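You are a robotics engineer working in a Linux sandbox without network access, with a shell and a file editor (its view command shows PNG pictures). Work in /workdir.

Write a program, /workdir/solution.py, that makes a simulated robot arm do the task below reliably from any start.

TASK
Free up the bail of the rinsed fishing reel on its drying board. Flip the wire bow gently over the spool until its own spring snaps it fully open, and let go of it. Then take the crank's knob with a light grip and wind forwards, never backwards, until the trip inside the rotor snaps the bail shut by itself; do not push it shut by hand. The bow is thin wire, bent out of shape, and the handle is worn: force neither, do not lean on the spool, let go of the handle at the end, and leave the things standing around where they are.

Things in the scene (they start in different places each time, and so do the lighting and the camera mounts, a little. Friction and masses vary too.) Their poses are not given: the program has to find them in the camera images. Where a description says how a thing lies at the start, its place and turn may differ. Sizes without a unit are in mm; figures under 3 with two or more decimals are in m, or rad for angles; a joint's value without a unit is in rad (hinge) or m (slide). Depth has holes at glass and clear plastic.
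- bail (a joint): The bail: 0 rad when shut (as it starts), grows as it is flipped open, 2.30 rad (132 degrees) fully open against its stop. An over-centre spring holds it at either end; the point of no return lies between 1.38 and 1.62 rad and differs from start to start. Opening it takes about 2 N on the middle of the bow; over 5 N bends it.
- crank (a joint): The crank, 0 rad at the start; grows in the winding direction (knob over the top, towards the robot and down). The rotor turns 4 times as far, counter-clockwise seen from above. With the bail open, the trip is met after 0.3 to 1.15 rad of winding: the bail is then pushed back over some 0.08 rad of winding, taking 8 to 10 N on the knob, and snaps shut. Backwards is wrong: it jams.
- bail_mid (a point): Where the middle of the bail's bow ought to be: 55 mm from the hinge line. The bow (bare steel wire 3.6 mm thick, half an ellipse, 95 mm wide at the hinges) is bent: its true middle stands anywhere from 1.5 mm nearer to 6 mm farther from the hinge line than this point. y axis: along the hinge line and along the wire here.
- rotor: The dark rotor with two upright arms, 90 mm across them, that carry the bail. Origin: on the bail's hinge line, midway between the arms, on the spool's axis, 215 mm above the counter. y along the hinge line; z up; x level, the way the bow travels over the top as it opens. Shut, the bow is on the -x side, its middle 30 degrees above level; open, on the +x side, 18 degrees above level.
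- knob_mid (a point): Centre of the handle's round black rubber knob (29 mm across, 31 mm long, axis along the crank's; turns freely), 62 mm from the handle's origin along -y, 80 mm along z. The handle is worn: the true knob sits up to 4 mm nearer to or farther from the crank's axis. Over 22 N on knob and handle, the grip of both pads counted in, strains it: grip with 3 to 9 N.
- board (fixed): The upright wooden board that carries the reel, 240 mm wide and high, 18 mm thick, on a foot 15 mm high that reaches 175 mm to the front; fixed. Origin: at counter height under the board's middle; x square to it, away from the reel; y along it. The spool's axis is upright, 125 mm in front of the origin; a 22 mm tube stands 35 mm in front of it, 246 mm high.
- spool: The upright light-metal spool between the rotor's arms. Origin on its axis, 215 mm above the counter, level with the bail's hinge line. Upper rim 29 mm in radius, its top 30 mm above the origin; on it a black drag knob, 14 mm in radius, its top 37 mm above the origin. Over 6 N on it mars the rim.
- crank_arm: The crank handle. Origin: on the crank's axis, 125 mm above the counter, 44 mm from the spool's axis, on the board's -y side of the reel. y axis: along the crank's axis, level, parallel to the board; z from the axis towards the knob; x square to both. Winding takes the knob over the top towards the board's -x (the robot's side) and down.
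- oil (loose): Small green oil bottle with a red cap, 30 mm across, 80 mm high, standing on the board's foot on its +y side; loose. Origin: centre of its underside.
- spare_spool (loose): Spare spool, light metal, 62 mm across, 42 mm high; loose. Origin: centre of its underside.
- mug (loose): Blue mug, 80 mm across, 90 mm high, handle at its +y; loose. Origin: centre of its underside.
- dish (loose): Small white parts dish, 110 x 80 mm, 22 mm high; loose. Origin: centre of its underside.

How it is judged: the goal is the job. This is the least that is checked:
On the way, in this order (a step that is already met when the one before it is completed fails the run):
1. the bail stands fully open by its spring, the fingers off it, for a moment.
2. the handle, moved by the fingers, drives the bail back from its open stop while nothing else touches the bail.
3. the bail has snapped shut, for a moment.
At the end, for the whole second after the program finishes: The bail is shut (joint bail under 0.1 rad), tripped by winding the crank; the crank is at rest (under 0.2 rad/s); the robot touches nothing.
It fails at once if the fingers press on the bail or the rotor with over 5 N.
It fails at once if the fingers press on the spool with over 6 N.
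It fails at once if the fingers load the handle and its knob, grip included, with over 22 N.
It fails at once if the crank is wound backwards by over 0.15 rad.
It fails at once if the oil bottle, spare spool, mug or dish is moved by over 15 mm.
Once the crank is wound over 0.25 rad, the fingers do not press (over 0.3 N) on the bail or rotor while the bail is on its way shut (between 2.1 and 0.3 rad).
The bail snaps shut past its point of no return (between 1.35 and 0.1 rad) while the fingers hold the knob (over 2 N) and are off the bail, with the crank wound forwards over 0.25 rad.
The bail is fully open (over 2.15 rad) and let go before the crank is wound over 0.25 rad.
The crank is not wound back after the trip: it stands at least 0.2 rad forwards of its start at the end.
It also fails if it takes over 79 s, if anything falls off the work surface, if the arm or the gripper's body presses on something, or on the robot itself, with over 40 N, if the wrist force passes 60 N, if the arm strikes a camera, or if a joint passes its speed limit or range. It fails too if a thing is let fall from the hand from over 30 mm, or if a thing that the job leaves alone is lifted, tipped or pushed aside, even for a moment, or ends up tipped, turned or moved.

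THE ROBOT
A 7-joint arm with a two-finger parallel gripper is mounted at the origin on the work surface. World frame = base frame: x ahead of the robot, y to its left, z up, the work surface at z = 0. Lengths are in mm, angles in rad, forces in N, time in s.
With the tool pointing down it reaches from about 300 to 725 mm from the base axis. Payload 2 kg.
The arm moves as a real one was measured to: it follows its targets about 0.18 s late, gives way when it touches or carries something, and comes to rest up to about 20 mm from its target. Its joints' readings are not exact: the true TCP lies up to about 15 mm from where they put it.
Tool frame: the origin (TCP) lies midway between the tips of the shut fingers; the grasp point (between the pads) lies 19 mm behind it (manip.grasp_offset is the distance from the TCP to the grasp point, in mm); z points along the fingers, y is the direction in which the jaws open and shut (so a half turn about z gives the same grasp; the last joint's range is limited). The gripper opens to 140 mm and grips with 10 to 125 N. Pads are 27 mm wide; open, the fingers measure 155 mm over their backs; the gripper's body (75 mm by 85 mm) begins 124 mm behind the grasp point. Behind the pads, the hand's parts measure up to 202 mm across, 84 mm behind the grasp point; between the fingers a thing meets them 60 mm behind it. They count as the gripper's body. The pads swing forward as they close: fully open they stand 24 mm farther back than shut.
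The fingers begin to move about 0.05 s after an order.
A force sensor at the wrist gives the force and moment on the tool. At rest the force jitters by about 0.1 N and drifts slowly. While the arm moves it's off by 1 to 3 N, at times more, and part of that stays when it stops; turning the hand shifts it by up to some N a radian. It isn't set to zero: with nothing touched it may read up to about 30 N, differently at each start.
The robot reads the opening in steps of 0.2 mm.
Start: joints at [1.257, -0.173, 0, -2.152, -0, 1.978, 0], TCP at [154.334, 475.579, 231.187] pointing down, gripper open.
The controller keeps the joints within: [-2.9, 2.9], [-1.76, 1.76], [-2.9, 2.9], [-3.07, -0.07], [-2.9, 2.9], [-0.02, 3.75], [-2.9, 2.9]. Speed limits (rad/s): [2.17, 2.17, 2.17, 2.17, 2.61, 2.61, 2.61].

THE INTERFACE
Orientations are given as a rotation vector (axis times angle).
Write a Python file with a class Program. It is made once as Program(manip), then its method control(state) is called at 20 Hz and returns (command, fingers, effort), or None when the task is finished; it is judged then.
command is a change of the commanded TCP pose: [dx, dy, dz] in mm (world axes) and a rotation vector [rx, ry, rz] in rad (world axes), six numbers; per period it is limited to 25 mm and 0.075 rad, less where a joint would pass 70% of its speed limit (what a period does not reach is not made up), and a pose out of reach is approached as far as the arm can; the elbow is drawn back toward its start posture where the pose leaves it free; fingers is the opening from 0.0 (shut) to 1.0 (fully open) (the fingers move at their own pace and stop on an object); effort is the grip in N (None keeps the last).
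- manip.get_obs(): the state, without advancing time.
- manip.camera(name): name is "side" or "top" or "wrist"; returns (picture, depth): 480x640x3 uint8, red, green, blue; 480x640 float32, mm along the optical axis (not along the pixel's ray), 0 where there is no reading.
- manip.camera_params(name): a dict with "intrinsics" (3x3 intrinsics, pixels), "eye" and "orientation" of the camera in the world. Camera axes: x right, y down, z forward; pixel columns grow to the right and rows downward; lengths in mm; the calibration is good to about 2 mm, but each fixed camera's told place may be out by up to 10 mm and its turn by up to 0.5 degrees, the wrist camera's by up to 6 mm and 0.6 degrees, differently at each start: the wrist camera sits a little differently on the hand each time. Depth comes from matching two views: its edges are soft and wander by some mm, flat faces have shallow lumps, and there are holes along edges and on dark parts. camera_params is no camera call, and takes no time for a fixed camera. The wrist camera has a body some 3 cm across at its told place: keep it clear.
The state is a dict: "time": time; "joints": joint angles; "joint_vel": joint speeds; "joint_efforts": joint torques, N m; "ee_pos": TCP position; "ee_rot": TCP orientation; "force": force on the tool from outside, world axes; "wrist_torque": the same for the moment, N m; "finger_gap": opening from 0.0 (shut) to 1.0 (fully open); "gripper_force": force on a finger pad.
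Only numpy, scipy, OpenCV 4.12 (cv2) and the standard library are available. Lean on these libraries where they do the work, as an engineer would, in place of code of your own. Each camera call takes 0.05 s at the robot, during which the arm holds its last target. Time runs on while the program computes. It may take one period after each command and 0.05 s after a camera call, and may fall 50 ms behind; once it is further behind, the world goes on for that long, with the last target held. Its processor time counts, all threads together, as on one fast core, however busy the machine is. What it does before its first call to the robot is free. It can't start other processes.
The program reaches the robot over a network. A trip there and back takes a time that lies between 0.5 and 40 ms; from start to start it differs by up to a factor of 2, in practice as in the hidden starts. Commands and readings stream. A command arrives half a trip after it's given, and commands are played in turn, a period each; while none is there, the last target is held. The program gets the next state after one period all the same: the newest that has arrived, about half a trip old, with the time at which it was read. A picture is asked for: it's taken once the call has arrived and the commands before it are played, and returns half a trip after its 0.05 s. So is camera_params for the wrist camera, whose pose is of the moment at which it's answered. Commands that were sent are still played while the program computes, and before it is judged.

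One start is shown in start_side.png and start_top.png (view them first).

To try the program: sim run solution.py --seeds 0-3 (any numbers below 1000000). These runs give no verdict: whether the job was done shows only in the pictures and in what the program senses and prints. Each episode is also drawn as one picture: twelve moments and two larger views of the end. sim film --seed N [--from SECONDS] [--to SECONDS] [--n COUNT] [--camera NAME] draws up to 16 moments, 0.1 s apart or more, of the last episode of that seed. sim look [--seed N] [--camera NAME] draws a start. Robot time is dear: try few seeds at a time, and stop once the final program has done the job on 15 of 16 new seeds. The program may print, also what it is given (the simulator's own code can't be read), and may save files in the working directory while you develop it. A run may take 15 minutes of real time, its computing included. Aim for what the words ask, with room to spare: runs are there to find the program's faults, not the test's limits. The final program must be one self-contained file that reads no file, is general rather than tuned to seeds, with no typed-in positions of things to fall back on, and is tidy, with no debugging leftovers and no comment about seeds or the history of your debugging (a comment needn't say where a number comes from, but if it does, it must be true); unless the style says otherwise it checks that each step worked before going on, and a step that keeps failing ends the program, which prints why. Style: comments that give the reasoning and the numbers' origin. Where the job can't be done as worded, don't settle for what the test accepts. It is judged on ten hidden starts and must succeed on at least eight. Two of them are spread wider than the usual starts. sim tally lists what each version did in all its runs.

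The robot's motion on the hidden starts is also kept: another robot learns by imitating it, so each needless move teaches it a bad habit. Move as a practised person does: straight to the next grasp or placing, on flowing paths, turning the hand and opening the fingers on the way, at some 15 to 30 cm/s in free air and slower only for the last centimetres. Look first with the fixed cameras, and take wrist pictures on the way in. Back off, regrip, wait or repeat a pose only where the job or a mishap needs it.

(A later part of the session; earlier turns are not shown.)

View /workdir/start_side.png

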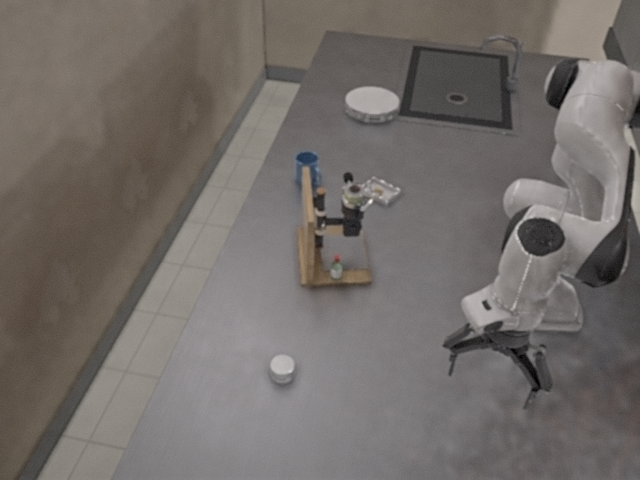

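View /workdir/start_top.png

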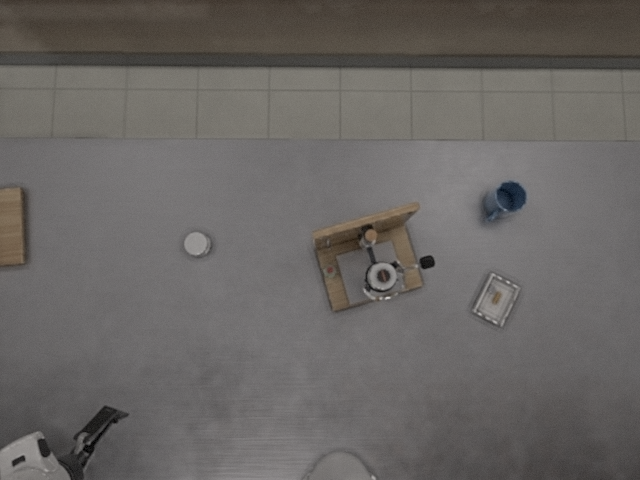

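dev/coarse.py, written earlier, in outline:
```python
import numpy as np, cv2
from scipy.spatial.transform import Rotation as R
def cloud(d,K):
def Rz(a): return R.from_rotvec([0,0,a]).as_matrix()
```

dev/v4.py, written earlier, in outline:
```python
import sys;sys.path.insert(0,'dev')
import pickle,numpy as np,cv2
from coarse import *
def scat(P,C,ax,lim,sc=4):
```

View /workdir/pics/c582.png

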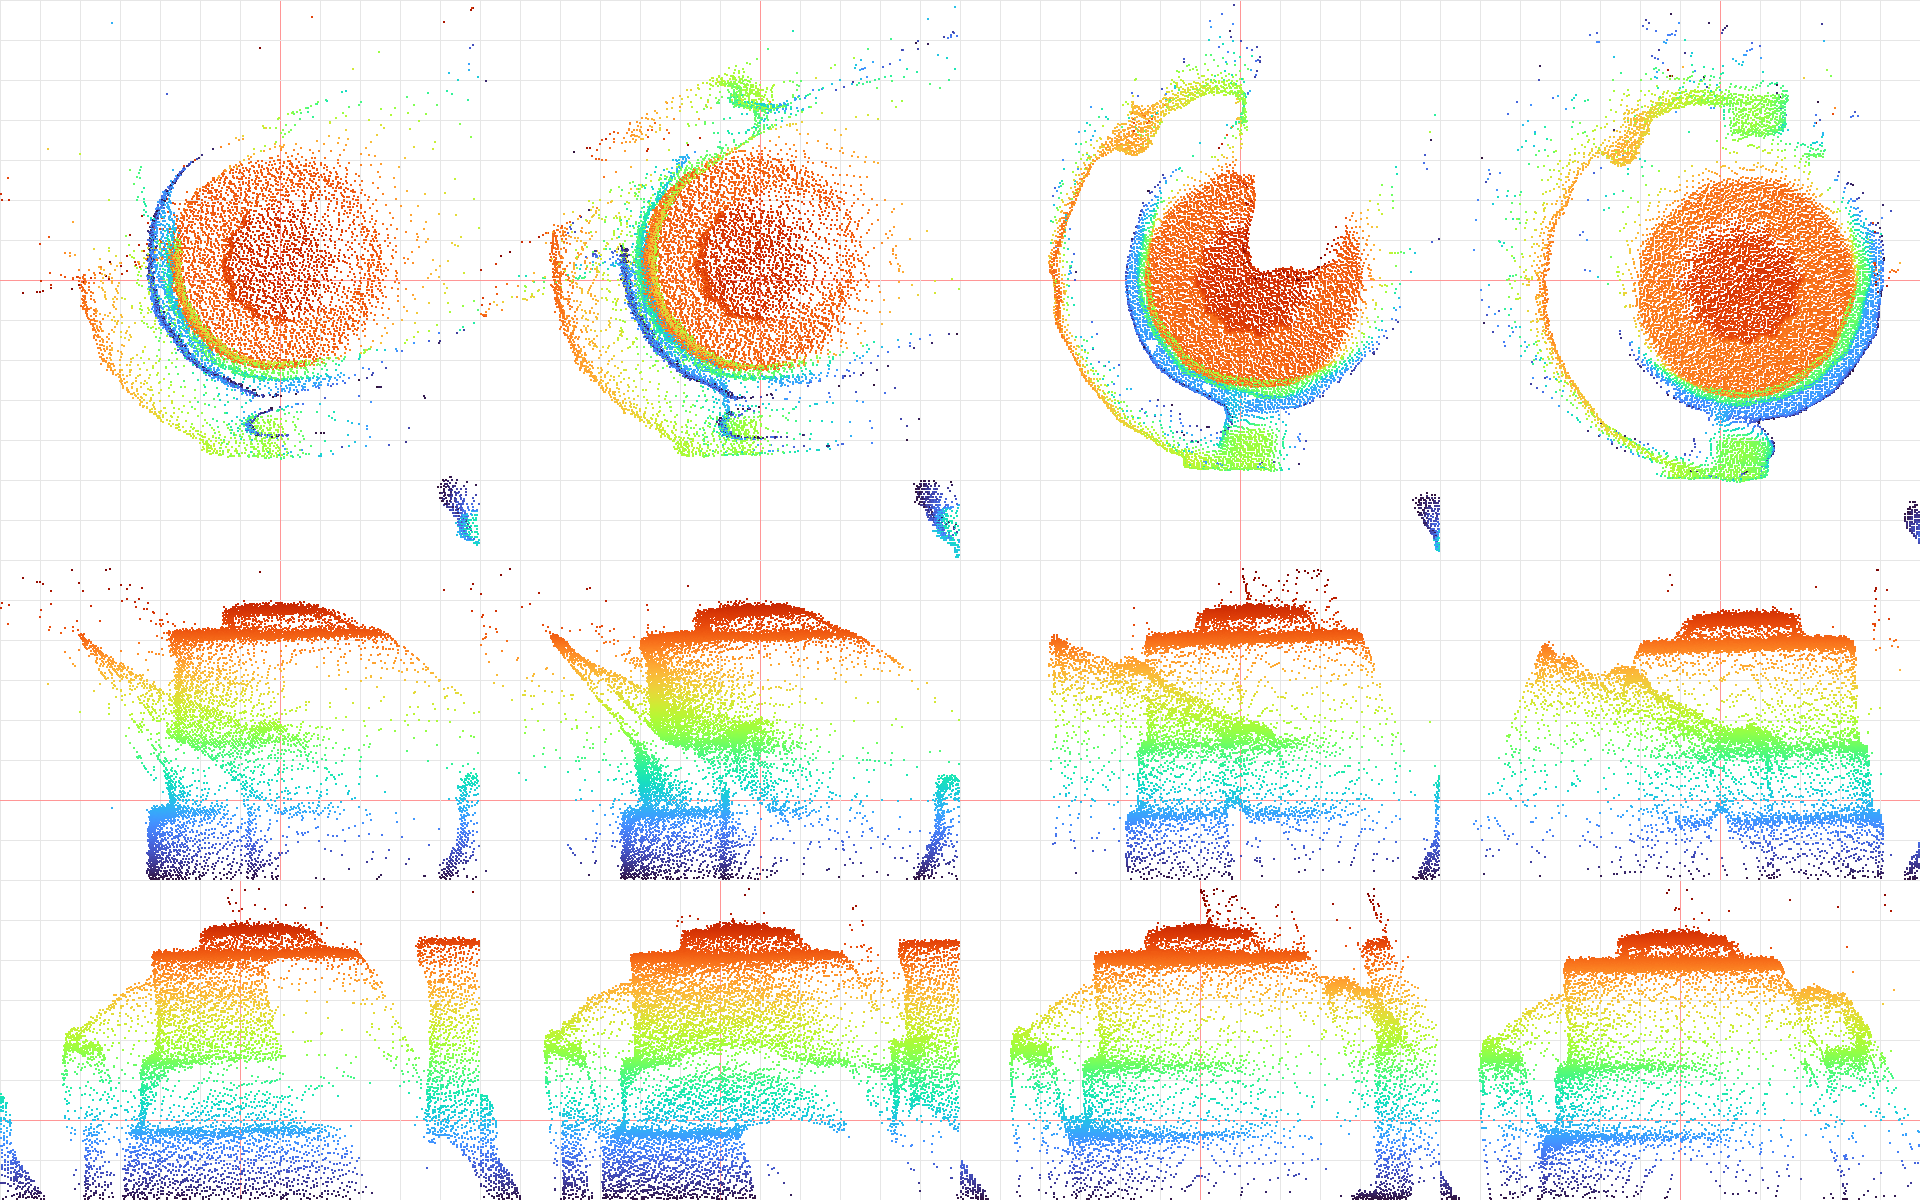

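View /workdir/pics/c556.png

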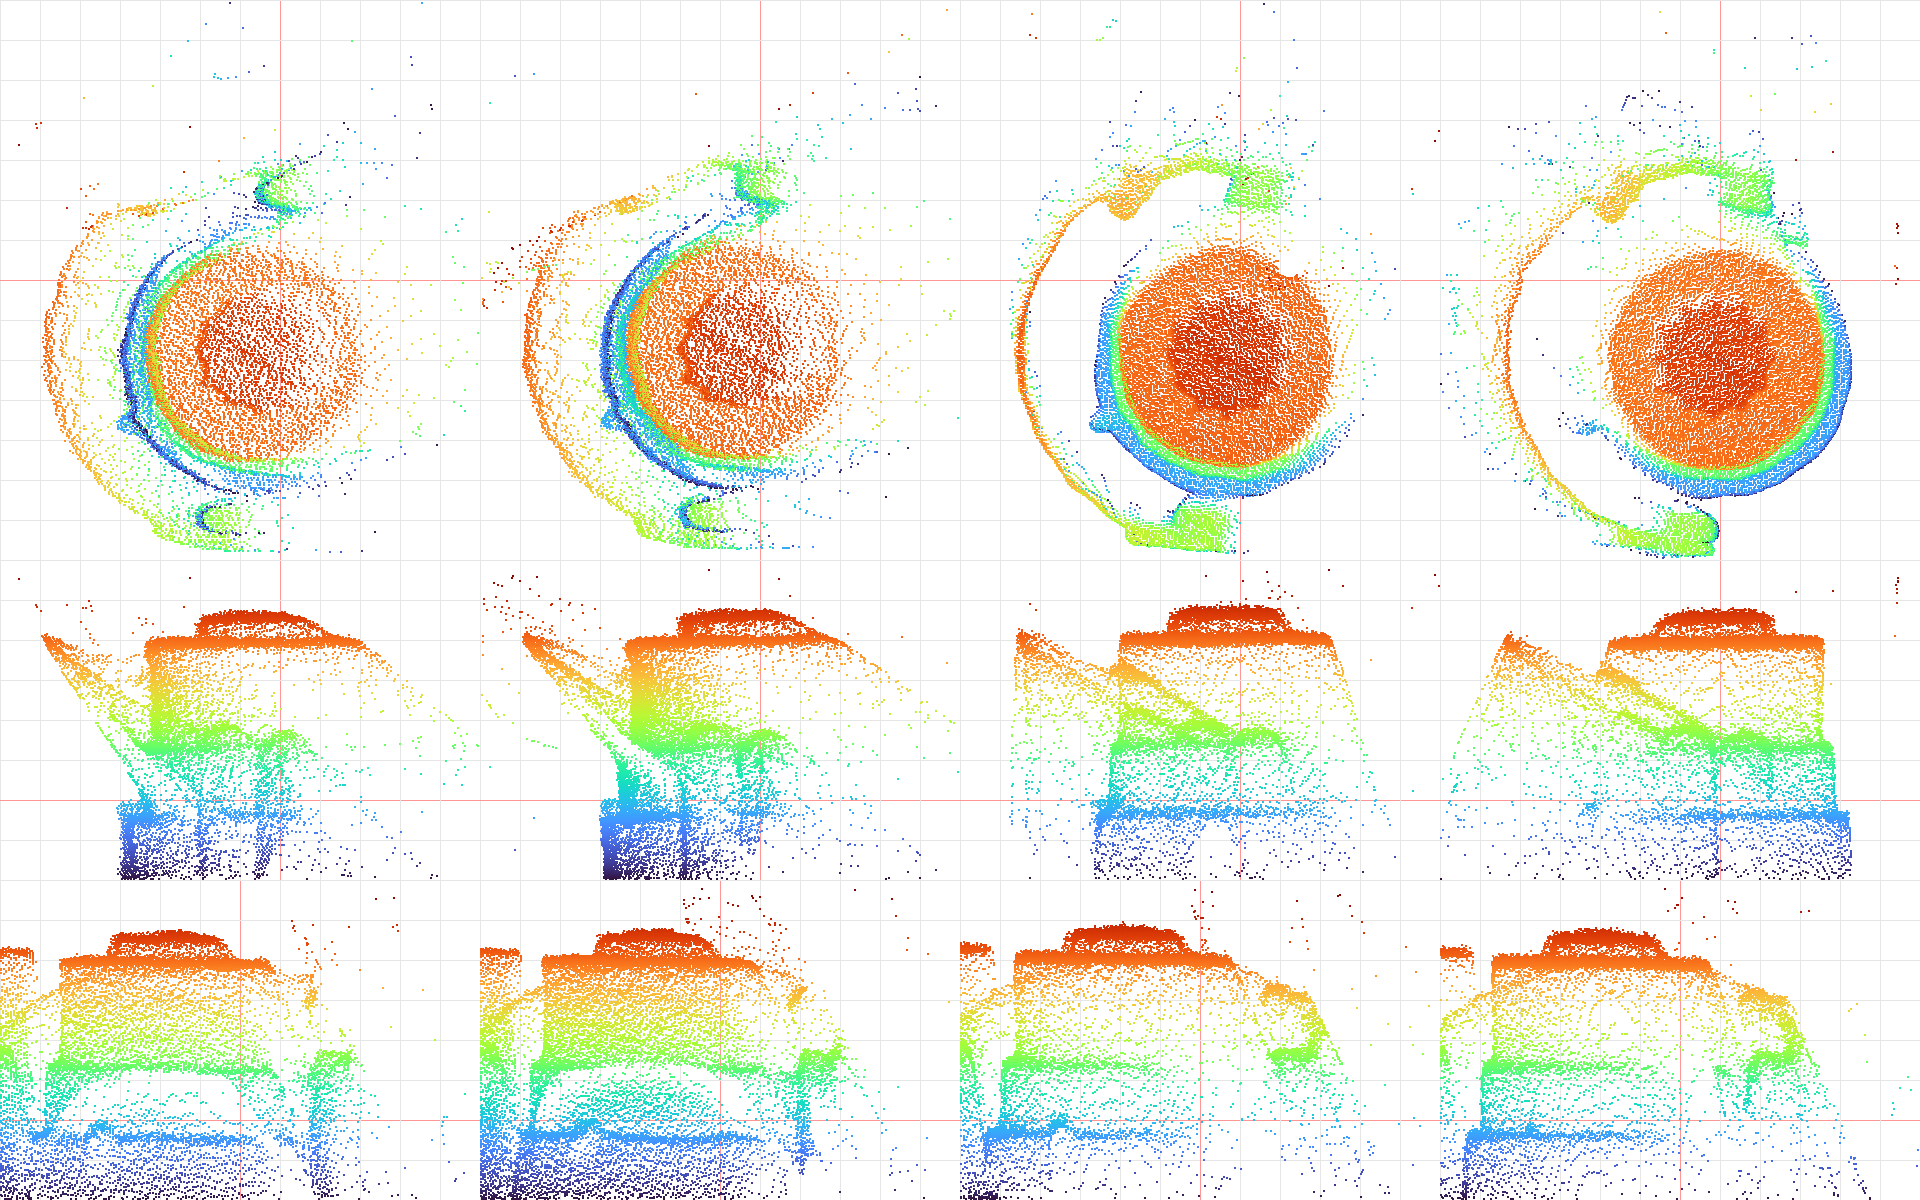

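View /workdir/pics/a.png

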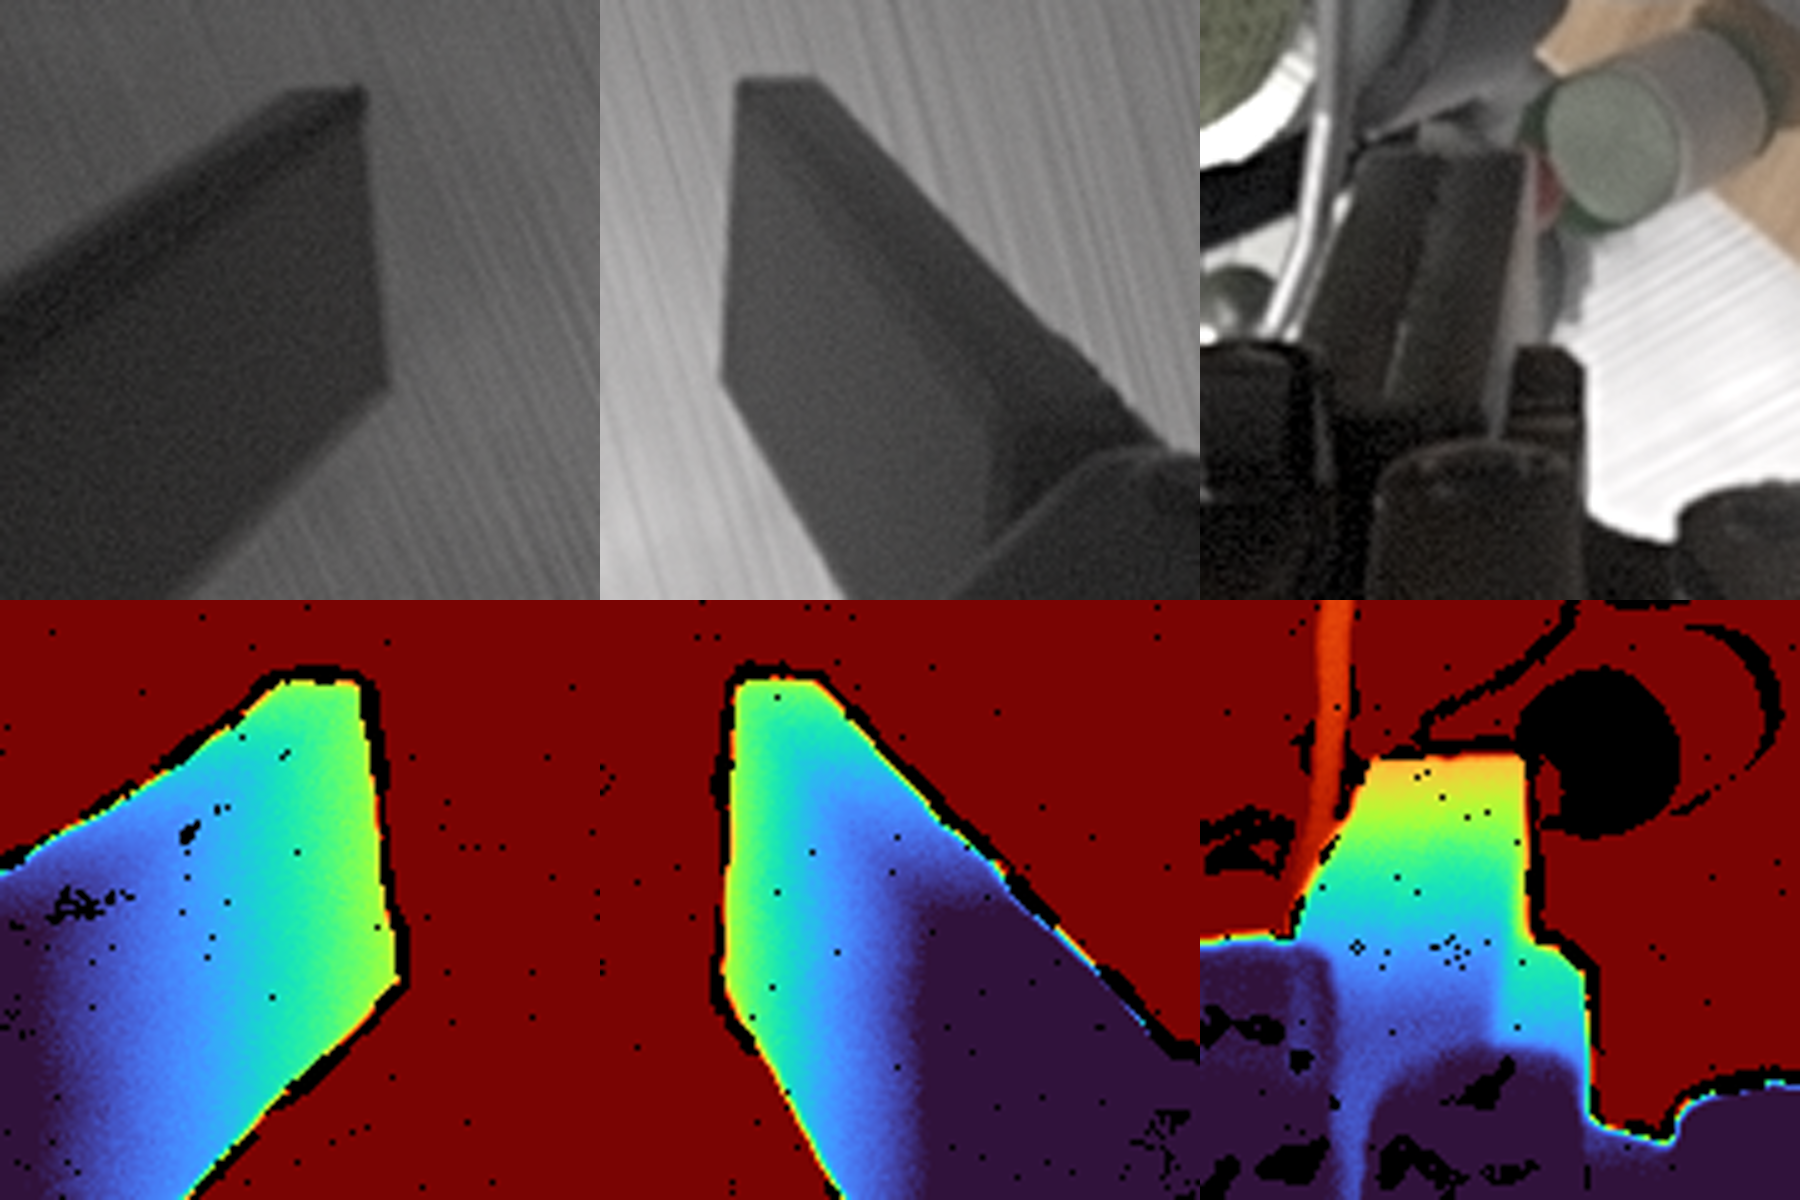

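```bash
cd /workdir; cat > dev/cal.py <<'E'
import numpy as np,cv2
from scipy.spatial.transform import Rotation as R
from scipy.ndimage import map_coordinates
from coarse import cloud
def calib(im,d,K,Rm,t,dbg=None):
    ok=cv2.erode(((d>0)&(d<300)).astype(np.uint8),np.ones((9,9)))>0
    P=cloud(d,K)[ok]@Rm.T+t
    g=cv2.GaussianBlur(im.astype(np.float32).mean(2),(0,0),1.0)
    gu,gv=cv2.Sobel(g,-1,1,0),cv2.Sobel(g,-1,0,1)
    def proj(X):
        c=(X-t)@Rm;return (c@K.T)[...,:2]/c[...,2:]
    out=[]
    for s in(1,-1):
        F=P[(abs(P[:,0])<12)&(P[:,2]>-60)&(P[:,2]<-30)&(abs(P[:,1]-70*s)<12)]
        dy=np.median(F[:,1])-70*s
        gx,gz=np.meshgrid(np.arange(-12,12.1,.25),np.arange(-10,10.1,.25))
        sh=np.stack([gx.ravel(),np.full(gx.size,dy),gz.ravel()],1);sc=0
        for a,b in(((-12,70,-24),(12,70,-24)),((-13.5,71,-24),(-13.5,76,-24)),((13.5,70,-26),(13.5,70,-48))):
            E=np.linspace(a,b,10)*[1,s,1];uv=proj(E[None]+sh[:,None]);e=uv[len(uv)//2,-1]-uv[len(uv)//2,0];e/=np.linalg.norm(e)
            v=map_coordinates(gu*e[1]-gv*e[0],[uv[...,1],uv[...,0]],order=1).mean(1);sc=sc+np.sqrt(abs(v))
        i=sc.argmax();out.append(sh[i])
        if dbg is not None:
            for a,b in(((-13.5,70,-24),(13.5,70,-24)),((-13.5,70,-24),(-13.5,77.5,-24)),((13.5,70,-24),(13.5,70,-48))):
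                uv=proj(np.array([a,b])*[1,s,1]+sh[i]);dbg.append(uv)
    return np.array(out)
def mount(st,p):
    Rt=R.from_rotvec(st['ee_rot']).as_matrix()
    return Rt.T@R.from_rotvec(p['orientation']).as_matrix(),Rt.T@(p['eye']-st['ee_pos'])
if __name__=='__main__':
    import pickle,glob
    np.set_printoptions(precision=2,suppress=True);T=[]
    for f in sorted(glob.glob('data/cap*')):
        D=pickle.load(open(f,'rb'));p=D['wrist_p'];dbg=[]
        o=calib(*D['wrist'],p['intrinsics'],*mount(D['st'],p),dbg);print(o.mean(0),o[0]-o[1])
        im=cv2.resize(D['wrist'][0][...,::-1],None,fx=3,fy=3,interpolation=cv2.INTER_CUBIC)
        for uv in dbg:
            for q in uv: cv2.circle(im,tuple(np.round(q*3+1).astype(int)),2,(0,0,255),-1)
        T.append(np.hstack([im[800:1200,130:430],im[800:1200,1300:1600]]))
    cv2.imwrite('pics/a.png',np.vstack([np.hstack(T[:3]),np.hstack(T[3:6]),np.hstack(T[5:])]))
E
python3 dev/cal.py
cat > dev/v5.py <<'E'
import sys;sys.path.insert(0,'dev')
from cal import *
from v4 import scat
from coarse import Rz
import pickle
from scipy.optimize import least_squares
np.set_printoptions(precision=2,suppress=True,linewidth=170)
ims=[]
for f in('582','556'):
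    log,pics,c=pickle.load(open('data/exp1_%s.pkl'%f,'rb'));p=pics[0];K=p['p']['intrinsics'];Rm,t=mount(p['st'],p['p'])
    o=calib(p['im'],p['d'],K,Rm,t);t=t-o.mean(0);A=[];B=[]
    for p in pics[1:]:
        d=p['d'];dd=np.where(d>0,d,2000).astype(np.float32);ok=(cv2.morphologyEx(dd,cv2.MORPH_GRADIENT,np.ones((3,3)))<5)&(d>0)
        T=cloud(d,K)[ok]@Rm.T+t
        tip=T[(T[:,2]>-15)&(T[:,2]<5)&(abs(T[:,1])<5)&(abs(T[:,0])<25)]
        T=T[T[:,2]>4];P=R.from_rotvec(p['st']['ee_rot']).apply(T)+p['st']['ee_pos']
        Q=(P-[*c['s'],215])@Rz(c['yaw'])
        Tb=Q[(abs(Q[:,2]+205)<25)&(np.hypot(Q[:,0],Q[:,1])>200)];pl=np.linalg.lstsq(np.c_[Tb[:,:2],np.ones(len(Tb))],Tb[:,2],rcond=None)[0]
        S=Q[(np.hypot(Q[:,0],Q[:,1])<55)&(Q[:,2]>-15)&(Q[:,2]<55)]
        h,e=np.histogram(S[:,2],np.arange(20,55,1.));z=e[h.argmax()]+.5;z=np.median(S[abs(S[:,2]-z)<2,2]);x=S[abs(S[:,2]-z)<1.5].mean(0)-[0,0,30]
        def res(x):
            r=np.hypot(*(S[:,:2]-x[:2]).T);z=S[:,2]-x[2]
            return np.where(z<27,np.where(z>5,r-27,0),np.where(r>15,z-30,np.minimum(abs(r-13.5),abs(z-36))))
        x=least_squares(res,x,loss='cauchy').x
        Kn=Q[(abs(Q[:,1]+106-x[1])<25)&(abs(Q[:,0])<50)&(abs(Q[:,2]-x[2]+10)<25)]
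        k=least_squares(lambda k:np.hypot(Kn[:,0]-k[0],Kn[:,2]-k[1])-14.5,[Kn[:,0].mean(),Kn[:,2].mean()-10],loss='cauchy').x
        print(p['tag'],x,'table',np.degrees(pl[:2]),pl[2]+215,'knob',k,np.percentile(Kn[:,1],[2,98]),'tip',np.median(tip,0) if len(tip) else 0)
        if p['tag'][0]!='k': A.append(np.c_[np.hypot(*(S[:,:2]-x[:2]).T),S[:,2]-x[2]])
        B.append(np.c_[np.hypot(Kn[:,0]-k[0],Kn[:,2]-k[1]),Kn[:,1]+106-x[1]])
    col=lambda L:np.vstack([np.tile(cv2.applyColorMap(np.uint8([[30+i*33]]),cv2.COLORMAP_TURBO)[0],(len(a),1)) for i,a in enumerate(L)])
    ims+=[scat(np.vstack(A),col(A),(0,1),(0,50,-30,45),10),scat(np.vstack(B),col(B),(0,1),(0,30,-40,35),10)]
cv2.imwrite('pics/b.png',np.hstack(ims))
E
python3 dev/v5.py
```

View /workdir/pics/a.png

View /workdir/pics/b.png

```text
[ 2.88 -1.64 -5.88] [0.25 0.11 0.25]
[ 4.12 -1.06 -1.88] [-0.75  0.78  2.75]
[-0.88 -0.11 -7.5 ] [ 0.25 -0.34  1.  ]
[ 2.    3.95 -4.12] [ 1.    0.15 -0.25]
[-1.62 -0.3   0.62] [ 0.25  0.15 -0.25]
[-5.12 -1.59 -1.75] [-0.25 -0.3   1.  ]
[ 0.25  1.36 -5.62] [1.   0.21 2.25]
[-0.12 -1.88 -9.  ] [ 0.25 -0.29  1.  ]
far [ 5.95 -1.21  7.5 ] table [ 1.34 -0.02] 7.637911045955121 knob [ 9.73 -3.72] [-116.05  -83.06] tip [-12.89   0.69  -9.83]
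arc30 [ 4.95 -0.51  7.03] table [ 1.29 -0.05] 7.251132093003946 knob [ 8.84 -4.07] [-114.93  -82.43] tip [-12.81   1.72  -9.52]
arc60 [ 5.17 -3.52  6.66] table [ 1.42 -0.16] 6.723176012008906 knob [ 8.71 -4.44] [-118.55  -88.26] tip [-12.83   0.65  -9.09]
arc90 [ 2.77 -4.66  5.1 ] table [ 1.61 -0.29] 5.078934938188013 knob [ 8.13 -5.85] [-121.95  -87.26] tip [-12.75   0.94  -8.75]
arc120 [ 3.74 -7.54  3.01] table [ 1.66 -0.45] 2.823418555933358 knob [ 6.77 -7.6 ] [-125.29  -90.99] tip [-12.73   0.32  -9.3 ]
k90 [ 0.7  -6.73  0.77] table [ 1.62 -0.62] 0.6304070296798443 knob [ 3.34 -9.62] [-129.16 -104.32] tip 0
k35 [ 0.48 -5.68  1.44] table [ 1.65 -0.59] 1.151012004940128 knob [ 3.07 -9.38] [-128.53 -103.08] tip 0
far [  5.04 -20.02   3.7 ] table [ 1.02 -0.57] 3.6661117307009476 knob [14.61 -3.99] [-140.99 -102.23] tip [-13.01  -0.09 -10.23]
arc30 [  4.53 -19.17   4.  ] table [ 1.1  -0.64] 4.130719084929126 knob [14.38 -3.4 ] [-140.31 -101.22] tip [-12.86   0.36 -10.22]
arc60 [  4.71 -19.78   5.13] table [ 0.93 -0.67] 4.7869289879425025 knob [14.34 -2.62] [-139.67 -102.26] tip [-13.15   0.82  -9.85]
arc90 [  3.94 -21.79   5.54] table [ 1.01 -0.79] 5.173309507414842 knob [15.23 -2.33] [-139.09 -104.7 ] tip [-12.89   0.17  -9.68]
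arc120 [  6.23 -21.03   5.56] table [ 1.06 -0.7 ] 5.225485795448066 knob [15.08 -2.34] [-138.31 -104.34] tip [-13.1    0.29  -9.31]
k90 [  1.85 -20.25   1.79] table [ 0.8 -1.1] 1.2891676402191479 knob [10.93 -5.81] [-143.15 -118.6 ] tip 0
k35 [  1.04 -20.6    1.51] table [ 0.81 -1.18] 0.9967850086453325 knob [10.58 -5.85] [-143.57 -119.53] tip [-19.3   -0.33   3.3 ]
```

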